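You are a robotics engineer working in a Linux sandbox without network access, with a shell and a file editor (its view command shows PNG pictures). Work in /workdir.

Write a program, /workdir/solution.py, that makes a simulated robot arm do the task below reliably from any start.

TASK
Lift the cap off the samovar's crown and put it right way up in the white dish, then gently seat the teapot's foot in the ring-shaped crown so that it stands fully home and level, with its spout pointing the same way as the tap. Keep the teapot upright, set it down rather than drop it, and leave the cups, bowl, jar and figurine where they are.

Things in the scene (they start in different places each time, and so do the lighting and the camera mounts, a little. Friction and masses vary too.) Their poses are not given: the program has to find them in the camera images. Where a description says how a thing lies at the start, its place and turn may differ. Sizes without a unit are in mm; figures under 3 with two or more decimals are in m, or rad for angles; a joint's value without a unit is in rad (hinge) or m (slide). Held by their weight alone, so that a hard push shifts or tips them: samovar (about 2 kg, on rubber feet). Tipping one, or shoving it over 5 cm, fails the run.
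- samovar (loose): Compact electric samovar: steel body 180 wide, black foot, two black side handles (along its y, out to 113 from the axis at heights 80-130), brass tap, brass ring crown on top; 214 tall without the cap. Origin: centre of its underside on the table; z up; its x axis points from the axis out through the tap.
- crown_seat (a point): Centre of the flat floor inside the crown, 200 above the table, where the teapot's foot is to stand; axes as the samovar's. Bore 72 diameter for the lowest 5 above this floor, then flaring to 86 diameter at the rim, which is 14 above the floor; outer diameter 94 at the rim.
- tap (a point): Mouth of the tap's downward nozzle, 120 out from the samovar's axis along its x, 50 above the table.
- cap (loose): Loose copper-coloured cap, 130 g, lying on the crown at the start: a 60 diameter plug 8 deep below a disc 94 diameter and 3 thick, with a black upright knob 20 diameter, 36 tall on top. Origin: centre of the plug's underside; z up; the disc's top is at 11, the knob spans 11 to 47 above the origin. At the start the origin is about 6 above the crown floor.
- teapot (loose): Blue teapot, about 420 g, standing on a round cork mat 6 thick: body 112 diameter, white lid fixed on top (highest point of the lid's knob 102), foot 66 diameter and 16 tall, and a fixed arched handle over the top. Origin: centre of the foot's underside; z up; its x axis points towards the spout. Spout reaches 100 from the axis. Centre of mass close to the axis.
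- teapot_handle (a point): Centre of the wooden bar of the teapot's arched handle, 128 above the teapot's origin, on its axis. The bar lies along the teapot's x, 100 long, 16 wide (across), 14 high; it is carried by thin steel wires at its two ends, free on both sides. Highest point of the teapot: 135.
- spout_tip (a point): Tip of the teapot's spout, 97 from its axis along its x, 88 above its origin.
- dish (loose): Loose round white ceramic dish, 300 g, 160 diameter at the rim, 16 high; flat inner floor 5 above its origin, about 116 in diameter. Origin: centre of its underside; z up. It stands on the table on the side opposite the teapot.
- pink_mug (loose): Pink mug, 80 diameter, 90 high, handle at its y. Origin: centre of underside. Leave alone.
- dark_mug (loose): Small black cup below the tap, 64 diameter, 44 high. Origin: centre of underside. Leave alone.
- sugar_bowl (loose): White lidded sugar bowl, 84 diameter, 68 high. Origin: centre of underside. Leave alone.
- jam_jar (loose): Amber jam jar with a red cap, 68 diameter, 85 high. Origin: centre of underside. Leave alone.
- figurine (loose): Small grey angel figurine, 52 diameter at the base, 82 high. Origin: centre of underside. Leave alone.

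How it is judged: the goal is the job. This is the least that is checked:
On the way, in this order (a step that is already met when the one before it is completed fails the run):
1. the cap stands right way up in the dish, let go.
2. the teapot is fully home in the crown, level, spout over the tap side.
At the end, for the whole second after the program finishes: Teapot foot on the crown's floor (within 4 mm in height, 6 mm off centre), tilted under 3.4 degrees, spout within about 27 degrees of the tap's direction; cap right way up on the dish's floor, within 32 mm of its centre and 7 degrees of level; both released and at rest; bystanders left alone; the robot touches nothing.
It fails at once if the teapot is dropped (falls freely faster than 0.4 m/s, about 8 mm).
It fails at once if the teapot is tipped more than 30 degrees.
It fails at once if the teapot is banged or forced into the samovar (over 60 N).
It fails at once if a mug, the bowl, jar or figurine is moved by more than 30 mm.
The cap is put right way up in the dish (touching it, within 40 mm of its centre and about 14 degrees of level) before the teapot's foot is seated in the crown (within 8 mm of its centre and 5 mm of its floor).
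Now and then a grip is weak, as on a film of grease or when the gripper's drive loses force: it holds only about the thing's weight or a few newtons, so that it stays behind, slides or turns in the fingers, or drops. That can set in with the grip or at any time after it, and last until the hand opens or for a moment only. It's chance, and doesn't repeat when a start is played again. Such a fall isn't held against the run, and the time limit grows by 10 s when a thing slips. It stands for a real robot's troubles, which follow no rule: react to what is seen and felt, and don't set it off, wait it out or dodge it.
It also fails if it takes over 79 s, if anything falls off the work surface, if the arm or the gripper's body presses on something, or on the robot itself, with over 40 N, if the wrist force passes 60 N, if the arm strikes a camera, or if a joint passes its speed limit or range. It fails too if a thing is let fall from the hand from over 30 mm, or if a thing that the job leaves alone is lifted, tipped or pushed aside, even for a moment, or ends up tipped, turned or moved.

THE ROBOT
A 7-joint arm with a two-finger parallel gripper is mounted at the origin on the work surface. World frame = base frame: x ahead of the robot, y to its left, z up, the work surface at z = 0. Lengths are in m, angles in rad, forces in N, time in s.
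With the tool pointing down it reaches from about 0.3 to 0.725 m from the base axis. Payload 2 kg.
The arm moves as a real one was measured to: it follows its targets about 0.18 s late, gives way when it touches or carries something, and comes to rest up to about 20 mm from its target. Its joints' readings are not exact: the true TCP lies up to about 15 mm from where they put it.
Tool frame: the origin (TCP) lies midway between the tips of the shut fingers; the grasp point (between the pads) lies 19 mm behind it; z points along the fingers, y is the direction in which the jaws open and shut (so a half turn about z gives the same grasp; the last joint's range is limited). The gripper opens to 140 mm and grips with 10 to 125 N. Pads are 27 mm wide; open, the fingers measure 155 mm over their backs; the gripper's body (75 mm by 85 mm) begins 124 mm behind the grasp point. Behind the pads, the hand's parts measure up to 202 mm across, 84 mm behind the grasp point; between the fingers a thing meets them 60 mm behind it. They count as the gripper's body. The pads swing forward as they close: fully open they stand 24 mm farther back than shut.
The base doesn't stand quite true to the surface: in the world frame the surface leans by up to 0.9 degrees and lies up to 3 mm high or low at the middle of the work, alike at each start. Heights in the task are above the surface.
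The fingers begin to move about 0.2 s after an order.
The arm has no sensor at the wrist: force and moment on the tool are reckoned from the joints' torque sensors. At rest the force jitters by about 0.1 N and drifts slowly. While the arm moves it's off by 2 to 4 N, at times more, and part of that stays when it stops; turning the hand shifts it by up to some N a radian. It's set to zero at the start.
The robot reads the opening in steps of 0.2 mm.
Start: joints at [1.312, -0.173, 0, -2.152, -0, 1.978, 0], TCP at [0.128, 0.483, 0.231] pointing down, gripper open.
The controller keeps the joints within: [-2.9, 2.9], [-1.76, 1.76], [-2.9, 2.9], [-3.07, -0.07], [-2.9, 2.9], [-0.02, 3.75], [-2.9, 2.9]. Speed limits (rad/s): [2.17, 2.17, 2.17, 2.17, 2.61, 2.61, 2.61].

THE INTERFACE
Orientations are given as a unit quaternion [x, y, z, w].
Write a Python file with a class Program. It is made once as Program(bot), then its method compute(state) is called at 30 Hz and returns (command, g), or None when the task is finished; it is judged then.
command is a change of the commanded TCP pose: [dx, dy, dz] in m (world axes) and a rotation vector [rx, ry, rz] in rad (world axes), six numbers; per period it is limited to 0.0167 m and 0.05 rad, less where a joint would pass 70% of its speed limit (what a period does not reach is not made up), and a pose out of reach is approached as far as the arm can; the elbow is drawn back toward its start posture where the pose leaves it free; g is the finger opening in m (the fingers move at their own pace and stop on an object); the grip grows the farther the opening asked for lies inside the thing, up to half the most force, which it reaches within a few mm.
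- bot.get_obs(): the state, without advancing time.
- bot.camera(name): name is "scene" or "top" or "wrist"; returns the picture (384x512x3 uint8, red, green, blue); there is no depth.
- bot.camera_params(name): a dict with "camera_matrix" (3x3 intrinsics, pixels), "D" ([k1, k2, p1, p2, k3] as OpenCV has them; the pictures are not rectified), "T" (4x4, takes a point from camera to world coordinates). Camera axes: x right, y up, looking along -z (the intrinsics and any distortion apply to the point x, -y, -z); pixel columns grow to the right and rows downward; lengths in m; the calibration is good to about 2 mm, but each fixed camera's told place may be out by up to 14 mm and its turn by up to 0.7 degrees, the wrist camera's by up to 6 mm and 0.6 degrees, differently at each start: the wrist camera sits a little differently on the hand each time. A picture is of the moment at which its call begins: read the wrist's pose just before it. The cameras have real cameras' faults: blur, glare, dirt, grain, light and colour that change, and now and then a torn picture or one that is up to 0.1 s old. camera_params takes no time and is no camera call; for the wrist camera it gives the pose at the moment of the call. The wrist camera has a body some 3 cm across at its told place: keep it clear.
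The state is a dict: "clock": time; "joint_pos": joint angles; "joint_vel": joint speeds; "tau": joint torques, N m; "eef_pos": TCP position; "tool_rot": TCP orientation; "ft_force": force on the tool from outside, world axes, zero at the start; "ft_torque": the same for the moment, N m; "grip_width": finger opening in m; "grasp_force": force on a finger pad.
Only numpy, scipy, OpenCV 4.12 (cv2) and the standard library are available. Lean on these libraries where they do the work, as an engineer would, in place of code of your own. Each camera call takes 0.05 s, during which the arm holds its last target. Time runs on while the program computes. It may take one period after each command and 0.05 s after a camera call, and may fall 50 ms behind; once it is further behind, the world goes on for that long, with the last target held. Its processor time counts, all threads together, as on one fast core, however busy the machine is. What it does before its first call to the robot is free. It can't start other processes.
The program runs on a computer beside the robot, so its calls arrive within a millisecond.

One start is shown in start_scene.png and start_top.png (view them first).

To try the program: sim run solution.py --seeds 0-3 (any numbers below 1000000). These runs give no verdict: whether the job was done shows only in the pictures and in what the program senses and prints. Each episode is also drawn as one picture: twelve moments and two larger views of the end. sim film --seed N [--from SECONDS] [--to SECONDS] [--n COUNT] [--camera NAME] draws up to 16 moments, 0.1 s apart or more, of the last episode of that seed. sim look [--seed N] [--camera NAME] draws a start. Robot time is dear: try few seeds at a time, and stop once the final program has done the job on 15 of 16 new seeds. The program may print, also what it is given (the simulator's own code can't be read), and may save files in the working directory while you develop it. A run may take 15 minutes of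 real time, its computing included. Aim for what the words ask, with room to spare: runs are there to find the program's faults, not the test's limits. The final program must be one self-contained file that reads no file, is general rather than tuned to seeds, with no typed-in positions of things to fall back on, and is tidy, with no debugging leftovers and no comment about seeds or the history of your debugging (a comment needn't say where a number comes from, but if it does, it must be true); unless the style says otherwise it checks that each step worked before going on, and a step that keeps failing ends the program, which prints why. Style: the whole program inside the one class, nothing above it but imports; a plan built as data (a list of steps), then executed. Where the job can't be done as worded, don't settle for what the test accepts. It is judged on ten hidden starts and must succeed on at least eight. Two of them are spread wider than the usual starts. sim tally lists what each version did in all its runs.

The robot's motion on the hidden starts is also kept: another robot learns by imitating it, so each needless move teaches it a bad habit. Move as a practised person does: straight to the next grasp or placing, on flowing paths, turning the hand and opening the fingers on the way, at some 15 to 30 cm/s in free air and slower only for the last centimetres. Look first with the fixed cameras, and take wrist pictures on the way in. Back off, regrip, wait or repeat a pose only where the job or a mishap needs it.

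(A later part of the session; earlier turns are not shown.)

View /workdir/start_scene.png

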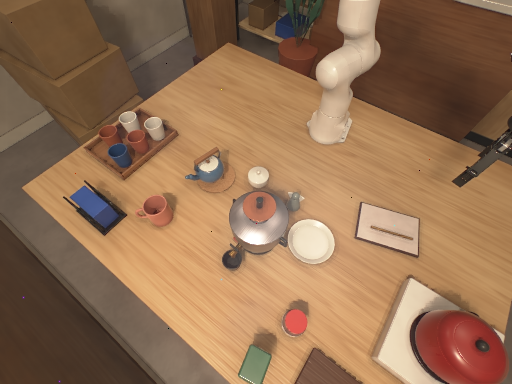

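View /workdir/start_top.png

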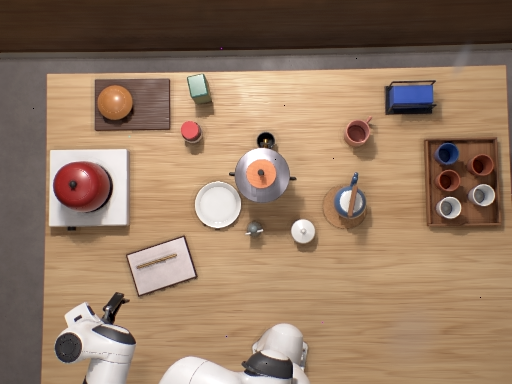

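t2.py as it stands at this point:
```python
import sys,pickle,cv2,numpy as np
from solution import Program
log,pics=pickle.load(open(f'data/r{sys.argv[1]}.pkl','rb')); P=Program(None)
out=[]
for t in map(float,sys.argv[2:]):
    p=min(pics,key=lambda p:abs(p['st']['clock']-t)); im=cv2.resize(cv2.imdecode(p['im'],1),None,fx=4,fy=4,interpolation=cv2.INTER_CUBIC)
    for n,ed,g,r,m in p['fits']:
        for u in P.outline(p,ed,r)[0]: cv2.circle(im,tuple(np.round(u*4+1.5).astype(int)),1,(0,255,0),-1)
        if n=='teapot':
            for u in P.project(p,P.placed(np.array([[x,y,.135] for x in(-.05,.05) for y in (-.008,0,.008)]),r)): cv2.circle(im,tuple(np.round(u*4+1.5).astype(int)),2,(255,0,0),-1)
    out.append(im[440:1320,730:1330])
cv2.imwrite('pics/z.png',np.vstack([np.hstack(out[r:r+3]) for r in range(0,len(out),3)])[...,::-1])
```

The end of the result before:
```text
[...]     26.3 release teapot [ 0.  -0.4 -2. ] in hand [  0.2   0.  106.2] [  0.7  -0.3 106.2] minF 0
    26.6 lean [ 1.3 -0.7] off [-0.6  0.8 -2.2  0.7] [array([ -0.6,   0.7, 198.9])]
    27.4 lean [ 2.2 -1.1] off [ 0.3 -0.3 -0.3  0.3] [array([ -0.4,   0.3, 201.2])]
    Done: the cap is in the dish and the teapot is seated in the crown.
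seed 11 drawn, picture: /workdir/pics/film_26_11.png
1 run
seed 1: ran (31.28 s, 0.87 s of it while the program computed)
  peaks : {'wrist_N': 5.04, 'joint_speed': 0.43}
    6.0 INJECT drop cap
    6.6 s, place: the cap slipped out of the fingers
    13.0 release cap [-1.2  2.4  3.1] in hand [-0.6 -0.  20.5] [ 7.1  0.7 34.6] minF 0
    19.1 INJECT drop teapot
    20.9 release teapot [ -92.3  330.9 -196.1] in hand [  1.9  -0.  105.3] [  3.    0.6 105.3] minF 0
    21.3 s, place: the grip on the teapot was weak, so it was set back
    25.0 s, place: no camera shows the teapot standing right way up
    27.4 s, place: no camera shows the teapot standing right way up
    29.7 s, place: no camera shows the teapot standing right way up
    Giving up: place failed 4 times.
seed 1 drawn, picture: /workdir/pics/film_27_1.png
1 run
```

```bash
cd /workdir; python3 an.py 11 l 18.1 20.5 3| cut -c1-160; python3 an.py 1 lf 6.4 13.4 6| grep -v -e samovar -e dish| cut -c1-160; python3 an.py 1 fp 19 26
```

View /workdir/pics/film_27_1.png

View /workdir/pics/z.png

```text
18.11 place          [ 479.5 -357.0  114.3] err [   2.1    0.8  -18.0] tilt [   0.0    0.3] F [   2.6    3.3   -6.9] g 0 14.0 61N q7 1.79
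18.26 place          [ 478.9 -355.0  134.8] err [   1.3    1.8  -17.9] tilt [  -0.2    0.5] F [   2.1    3.9   -5.0] g 0 14.0 61N q7 1.79
18.36 place/check_ho [ 480.6 -354.5  157.6] err [   2.4   -0.0  -18.0] tilt [   0.0    0.4] F [   2.0    2.3   -0.9] g 0 29.2 0N q7 1.79
18.46 place/check_ho [ 483.0 -353.7  184.5] err [   4.2   -1.9   -8.4] tilt [   0.6    0.1] F [   1.1    2.0    0.2] g 0 29.9 0N q7 1.79
18.56 place/check_ho [ 483.7 -352.3  201.1] err [   4.5   -2.2    0.2] tilt [   1.1   -0.2] F [   3.2    3.5    1.9] g 0 24.0 0N q7 1.79
18.66 place/check_ho [ 482.5 -352.0  202.8] err [   3.3   -1.1    8.7] tilt [   1.1   -0.2] F [   3.9    2.9    2.0] g 0 1.0 0N q7 1.79
18.76 place/check_ho [ 478.1 -350.5  192.3] err [  -1.1    1.9   11.0] tilt [   0.4    0.3] F [   1.8    4.2    4.6] g 0 0.0 0N q7 1.79
18.86 place/check_ho [ 475.6 -351.9  174.8] err [  -3.5    2.4    9.0] tilt [  -0.1    0.5] F [   1.7    3.1    2.2] g 0 0.0 0N q7 1.79
18.96 place/check_ho [ 475.4 -355.0  156.8] err [  -3.8    1.0    5.0] tilt [  -0.3    0.4] F [  -0.1    2.9    0.9] g 0 0.0 0N q7 1.79
19.06 place/check_ho [ 476.0 -357.5  144.0] err [  -3.0   -0.5    0.8] tilt [  -0.4    0.3] F [  -5.1    6.7   44.4] g 55 -0.0 32N q7 1.79
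19.16 place/check_ho [ 478.5 -359.6  145.3] err [  -0.6   -2.4    3.8] tilt [  -0.1    0.0] F [   2.6    2.7    0.7] g 55 -0.0 0N q7 1.79
19.26 place/check_ho [ 478.8 -359.3  144.5] err [  -0.3   -2.0    6.9] tilt [  -0.0    0.1] F [   4.5    2.5    2.3] g 55 0.0 1N q7 1.80
19.36 place/check_ho [ 479.6 -359.3  146.6] err [   0.5   -2.1    6.1] tilt [   0.2   -0.0] F [   2.1    3.3    0.7] g 55 22.3 0N q7 1.80
19.46 find_again/gli [ 479.5 -358.5  145.7] err [   0.4   -1.3    4.2] tilt [   0.1    0.1] F [   1.5    4.1    1.1] g 55 47.4 0N q7 1.80
19.56 find_again/gli [ 479.3 -357.5  144.5] err [   0.2   -0.3    2.7] tilt [   0.0    0.2] F [   2.3    2.0    1.6] g 55 55.0 0N q7 1.80
19.66 find_again/gli [ 478.6 -356.6  143.3] err [  -0.5    0.6    1.4] tilt [  -0.0    0.3] F [   2.5    2.7    0.9] g 55 55.0 0N q7 1.80
20.03 pick           [ 477.8 -356.2  142.4] err [  -1.3    1.1    0.1] tilt [  -0.1    0.5] F [   2.9    0.3    1.0] g 55 55.0 0N q7 1.80
20.18 pick           [ 478.0 -356.0  142.4] err [  -1.1    1.3   -0.4] tilt [  -0.1    0.5] F [   2.6    0.5    0.7] g 55 55.0 0N q7 1.80
20.28 pick           [ 478.2 -355.7  142.4] err [  -0.9    1.5   -2.1] tilt [  -0.1    0.5] F [   2.4    1.7    0.4] g 55 55.0 0N q7 1.80
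20.43 pick           [ 480.8 -357.3  145.4] err [   1.5    0.0   -5.7] tilt [   0.3    0.3] F [   1.5    1.8   -1.0] g 55 55.0 0N q7 1.80
 6.42 place          [ 508.3 -194.0  265.3] err [  -1.1   -0.3    2.7] tilt [  -0.3    0.5] F [  -0.1    1.1   -0.3] g 0 29.9 0N q7 -1.44
 6.67 find_again/gli [ 478.7 -242.9  250.3] err [   0.3    2.1    2.1] tilt [  -0.3    0.5] F [  -0.9    0.2    1.2] g 55 0.0 0N q7 -1.61
 7.02 pick           [ 469.8 -254.5  241.2] err [  -1.6    2.1   -2.1] tilt [  -0.4    0.6] F [   1.7   -0.4    0.2] g 55 54.7 0N q7 -1.68
 7.32 pick           [ 471.2 -252.7  243.5] err [  -0.2    3.9   -1.3] tilt [  -0.2    0.5] F [  -1.2    0.1    0.2] g 55 55.0 0N q7 -1.68
 7.57 pick           [ 475.0 -255.7  252.6] err [   0.3   -0.8   -4.2] tilt [   0.6    0.1] F [  -1.0    0.4   -0.5] g 55 55.0 0N q7 -1.68
 7.82 pick           [ 494.5 -241.9  264.9] err [  -9.6   -1.2    5.7] tilt [   1.0   -0.5] F [  -1.9   -0.5    1.7] g 55 55.0 0N q7 -1.67
 8.12 pick           [ 532.3 -222.2  226.2] err [  -8.9    0.5    2.2] tilt [  -0.2   -0.2] F [  -0.9    0.8    2.2] g 55 55.0 0N q7 -1.63
 8.37 pick           [ 555.8 -220.6  169.7] err [   1.9   -4.0   -0.9] tilt [  -0.4   -0.5] F [  -0.1    0.1    2.5] g 55 55.0 0N q7 -1.62
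 8.62 pick           [ 557.4 -217.9  118.1] err [   0.3   -3.3    0.8] tilt [  -0.5   -0.4] F [  -0.4    1.3   -0.9] g 55 55.0 0N q7 -1.62
 8.87 pick           [ 555.8 -214.7   85.2] err [  -3.1   -1.0    4.4] tilt [  -0.5   -0.4] F [  -1.1    0.9    1.5] g 55 55.0 0N q7 -1.62
 9.12 pick           [ 558.4 -213.4   64.8] err [  -1.0   -1.0    5.9] tilt [  -0.5   -0.4] F [  -0.5   -1.1    1.3] g 55 55.0 0N q7 -1.62
 9.42 pick           [ 558.7 -211.8   47.6] err [  -0.4   -1.2    2.4] tilt [  -0.5   -0.3] F [  -0.1    0.2    0.0] g 55 55.0 0N q7 -1.62
 9.62 pick           [ 558.5 -209.2   40.4] err [  -0.5   -0.5    2.5] tilt [  -0.4   -0.2] F [   0.3    1.3    1.8] g 47 55.0 0N q7 -1.62
 9.82 pick           [ 559.0 -207.0   37.0] err [   0.1    0.5    1.9] tilt [  -0.4   -0.1] F [  -1.5    0.4    1.7] g 23 51.6 0N q7 -1.61
10.02 pick           [ 559.2 -206.7   36.0] err [   0.3    0.6    1.3] tilt [  -0.3   -0.0] F [  -1.6   -0.2    0.2] g 0 27.7 0N q7 -1.61
10.22 place          [ 559.6 -206.9   36.2] err [   0.6    0.4    1.6] tilt [  -0.2    0.1] F [  -1.3   -0.2    4.9] g 0 15.4 62N q7 -1.61
10.52 place          [ 560.2 -206.6   37.1] err [   1.2    0.6   -4.8] tilt [  -0.1    0.2] F [   0.0    0.7   -1.3] g 0 15.4 62N q7 -1.61
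10.77 place          [ 560.1 -208.9   54.6] err [   3.8    1.2  -11.1] tilt [   0.4    0.1] F [   0.1    1.7   -2.7] g 0 15.4 62N q7 -1.62
11.02 place          [ 540.9 -236.4   79.4] err [  11.3    1.9    0.2] tilt [   0.5    0.2] F [   2.1    2.6   -1.3] g 0 15.4 62N q7 -1.75
11.27 place          [ 491.9 -280.2   79.4] err [   3.4    1.6   -0.6] tilt [  -0.4    0.7] F [   1.0    0.9   -2.2] g 0 15.4 62N q7 -1.95
11.52 place          [ 449.3 -319.0   75.8] err [   1.0    5.1   -3.1] tilt [  -0.5    0.7] F [   1.7    2.1   -1.9] g 0 15.4 62N q7 -2.16
11.82 place          [ 416.5 -356.3   75.8] err [  -0.6    1.3    1.0] tilt [  -0.3    0.5] F [   1.6    1.0   -0.7] g 0 15.4 62N q7 -2.35
12.07 place          [ 402.9 -366.9   68.6] err [  -1.2    5.0    3.9] tilt [  -0.2    0.4] F [   2.4    0.9    0.5] g 0 15.4 62N q7 -2.42
12.32 place          [ 400.3 -370.4   57.3] err [  -1.9    3.8    3.8] tilt [  -0.3    0.2] F [   1.8    1.5   -0.1] g 0 15.4 62N q7 -2.45
12.57 place          [ 400.2 -372.0   47.4] err [  -2.6    3.0   -0.3] tilt [  -0.4    0.2] F [   1.4    3.0    1.1] g 0 15.4 62N q7 -2.45
12.82 place          [ 401.0 -372.4   44.1] err [  -2.0    2.8    1.4] tilt [  -0.4    0.2] F [   0.6    3.0    0.4] g 0 15.4 62N q7 -2.45
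13.07 place/release/ [ 401.7 -373.0   40.8] err [  -1.2    2.3    3.3] tilt [  -0.3    0.1] F [   1.0    2.2    3.9] g 55 15.4 62N q7 -2.45
13.27 place/release/ [ 402.0 -373.3   40.9] err [  -0.8    2.0    5.3] tilt [  -0.2    0.2] F [   1.2    2.3    1.1] g 55 21.5 0N q7 -2.45
 6.48 cap      [ 497.6 -206.2  237.9   63.1] m 0.27 n  56 tool [  -0.8   -2.9   25.4] H
 6.87 cap      [ 559.5 -213.2    7.2 -180.0] m 0.75 n  33 tool [  73.5   70.9  233.3] 
 6.92 cap      [ 557.9 -213.7   11.1 -180.1] m 0.88 n  41 tool [  71.8   69.8  229.1] 
 6.97 cap      [ 557.0 -214.1   17.3 -180.1] m 0.90 n  50 tool [  69.8   68.8  223.3] 
 7.02 cap      [ 556.5 -215.0   24.3 -180.2] m 0.88 n  51 tool [  67.1   68.3  216.6] 
 7.20 cap      [ 555.7 -216.1   27.7 -180.2] m 0.89 n  52 tool [  61.8   67.3  214.6] 
 7.42 cap      [ 555.8 -216.4   28.6 -180.2] m 0.90 n  52 tool [  65.3   65.6  217.1] 
 7.63 cap      [ 555.9 -216.2   28.6 -180.2] m 0.89 n  58 tool [  62.3   56.3  229.0] 
 7.85 cap      [ 556.5 -215.1   28.8 -180.2] m 0.86 n  73 tool [  42.8   42.0  236.1] 
 8.07 cap      [ 558.4 -213.4   28.2 -180.2] m 0.83 n  82 tool [  21.1   27.8  208.4] 
 8.28 cap      [ 561.0 -213.5   24.1 -180.2] m 0.77 n  86 tool [  12.4    9.1  164.3] 
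 8.50 cap      [ 559.7 -211.8   25.9 -180.2] m 0.65 n  75 tool [   9.1   -0.6  114.8] 
 8.72 cap      [ 559.4 -210.5   22.3 -180.1] m 0.59 n  69 tool [   7.7    2.2   80.5] 
 8.93 cap      [ 559.0 -208.1   17.2 -180.1] m 0.62 n  66 tool [   7.2    0.8   61.9] 
 9.15 cap      [ 559.0 -202.8    7.5 -180.1] m 0.71 n  62 tool [  10.5   -2.8   55.0] 
 9.37 cap      [ 558.8 -207.3   15.6 -180.1] m 0.57 n  60 tool [   5.0   -1.4   34.4] 
10.25 cap      [ 563.9 -203.4   16.0 -110.0] m 0.53 n  55 tool [   4.7    2.9   20.2] H
10.47 cap      [ 561.9 -200.6    9.2 -110.1] m 0.70 n  54 tool [   6.5   -0.0   27.2] H
10.68 cap      [ 565.0 -200.1   11.5 -110.0] m 0.84 n  53 tool [   6.8   -0.1   34.7] H
10.90 cap      [ 555.7 -212.4   35.7 -107.9] m 0.83 n  53 tool [   6.4   -0.0   34.2] H
11.12 cap      [ 527.1 -247.9   46.4 -103.1] m 0.84 n  55 tool [   6.6    0.4   36.1] H
11.33 cap      [ 479.8 -283.0   41.4  -97.9] m 0.82 n  54 tool [   6.7    0.4   36.4] H
11.55 cap      [ 445.4 -316.8   40.0  -92.7] m 0.82 n  56 tool [   6.7    0.4   36.1] H
11.77 cap      [ 420.6 -344.8   41.0  -88.6] m 0.82 n  56 tool [   6.6    0.3   35.6] H
11.98 cap      [ 405.4 -358.1   36.2  -85.9] m 0.83 n  56 tool [   6.7    0.2   35.4] H
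12.20 cap      [ 400.0 -361.6   27.1  -84.4] m 0.84 n  55 tool [   6.8    0.3   35.9] H
12.42 cap      [ 399.7 -364.2   16.2  -83.9] m 0.84 n  55 tool [   6.9    0.6   36.4] H
12.63 cap      [ 400.0 -364.8    9.5  -83.8] m 0.84 n  55 tool [   7.1    0.7   36.6] H
12.85 cap      [ 400.8 -365.3    7.2  -83.8] m 0.85 n  56 tool [   7.1    0.7   36.6] H
13.33 cap      [ 401.9 -365.9    4.3  -83.8] m 0.97 n  58 tool [   7.1    0.7   36.6] 
19.02 teapot   [ 533.5  324.5   22.0  123.0] m 0.87 n  51 tool [   2.7    0.2  104.6] H
19.23 teapot   [ 531.0  319.3   62.7  122.3] m 0.87 n  51 tool [   3.0    0.6  104.1] H
```

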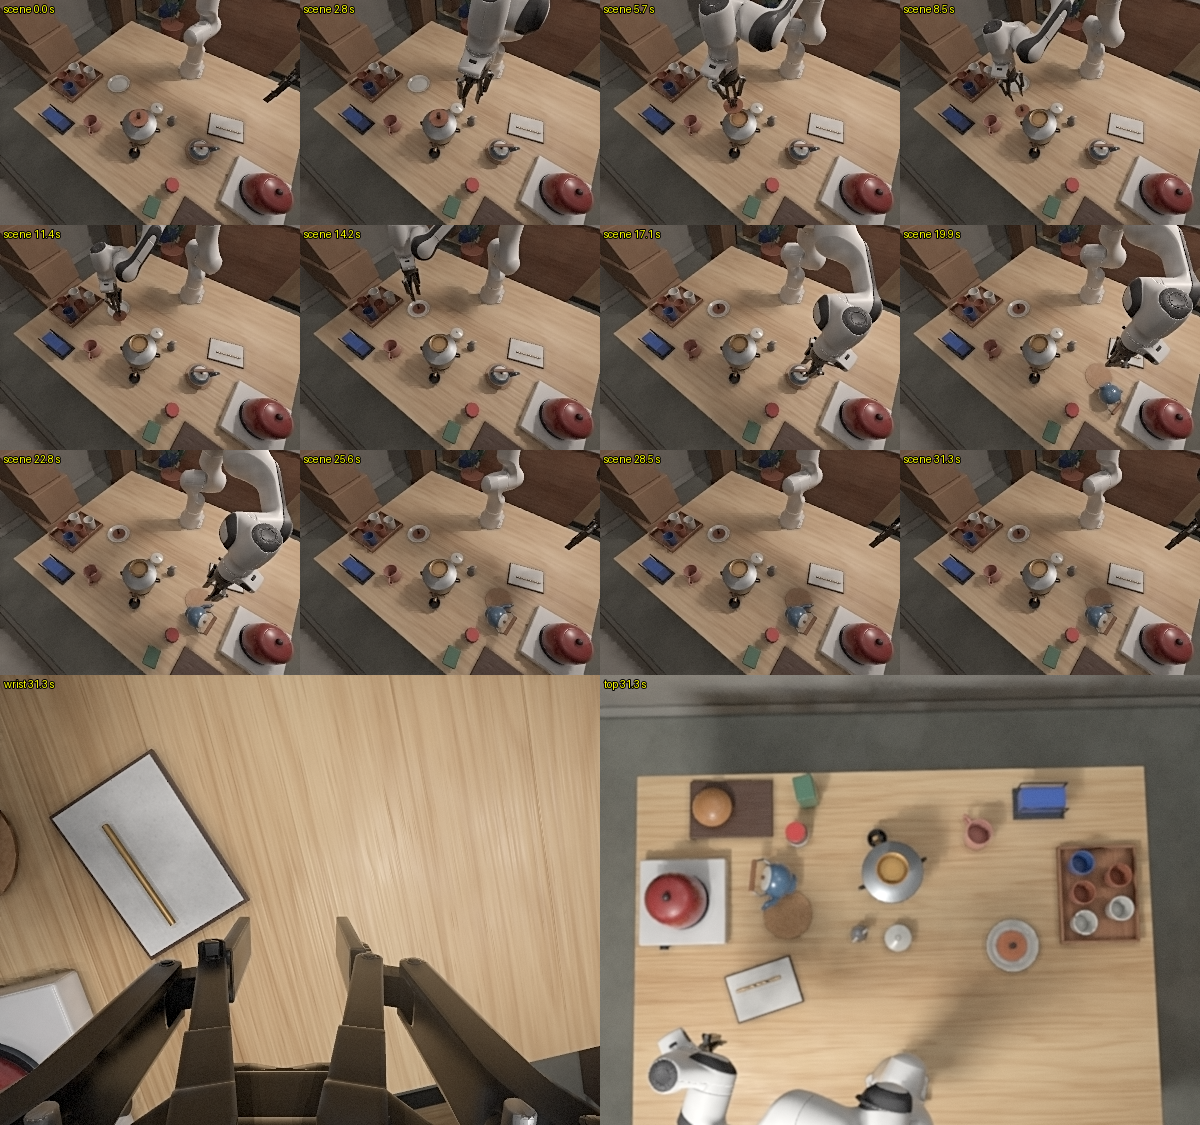

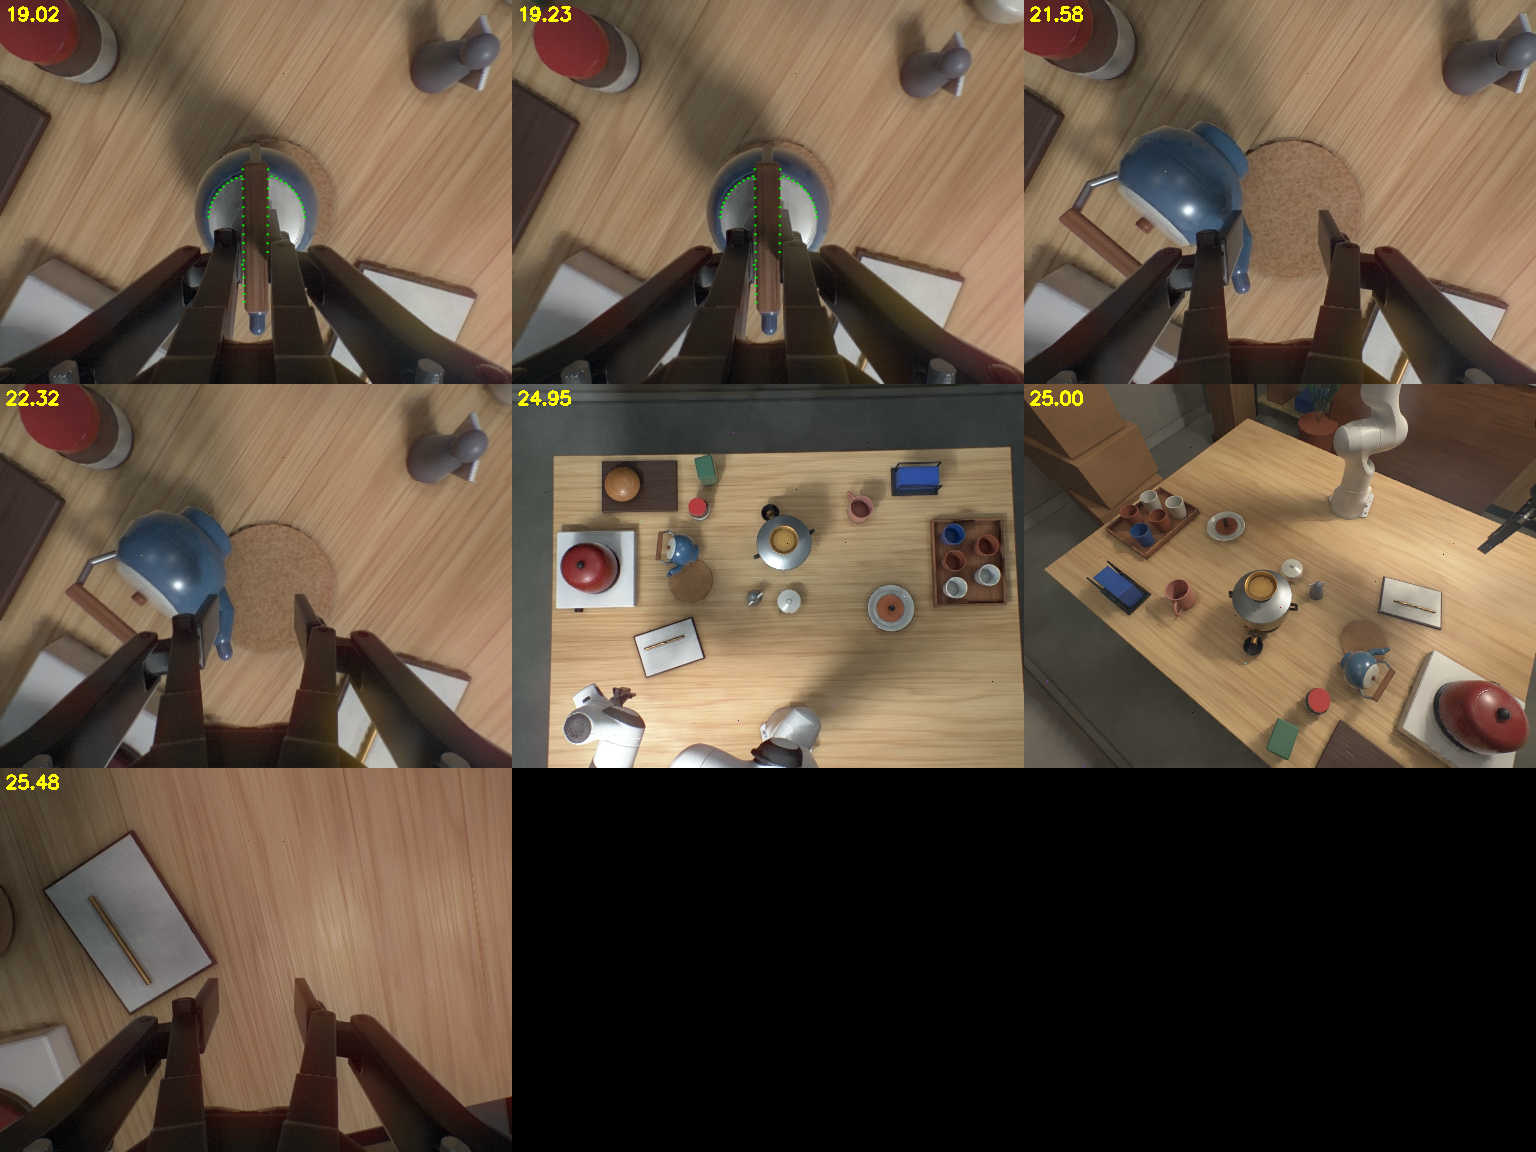

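```bash
cd /workdir; python3 t2.py 1 8.28 8.5 8.93; cp data/r1.pkl data/r1001.pkl
```

View /workdir/pics/z.png

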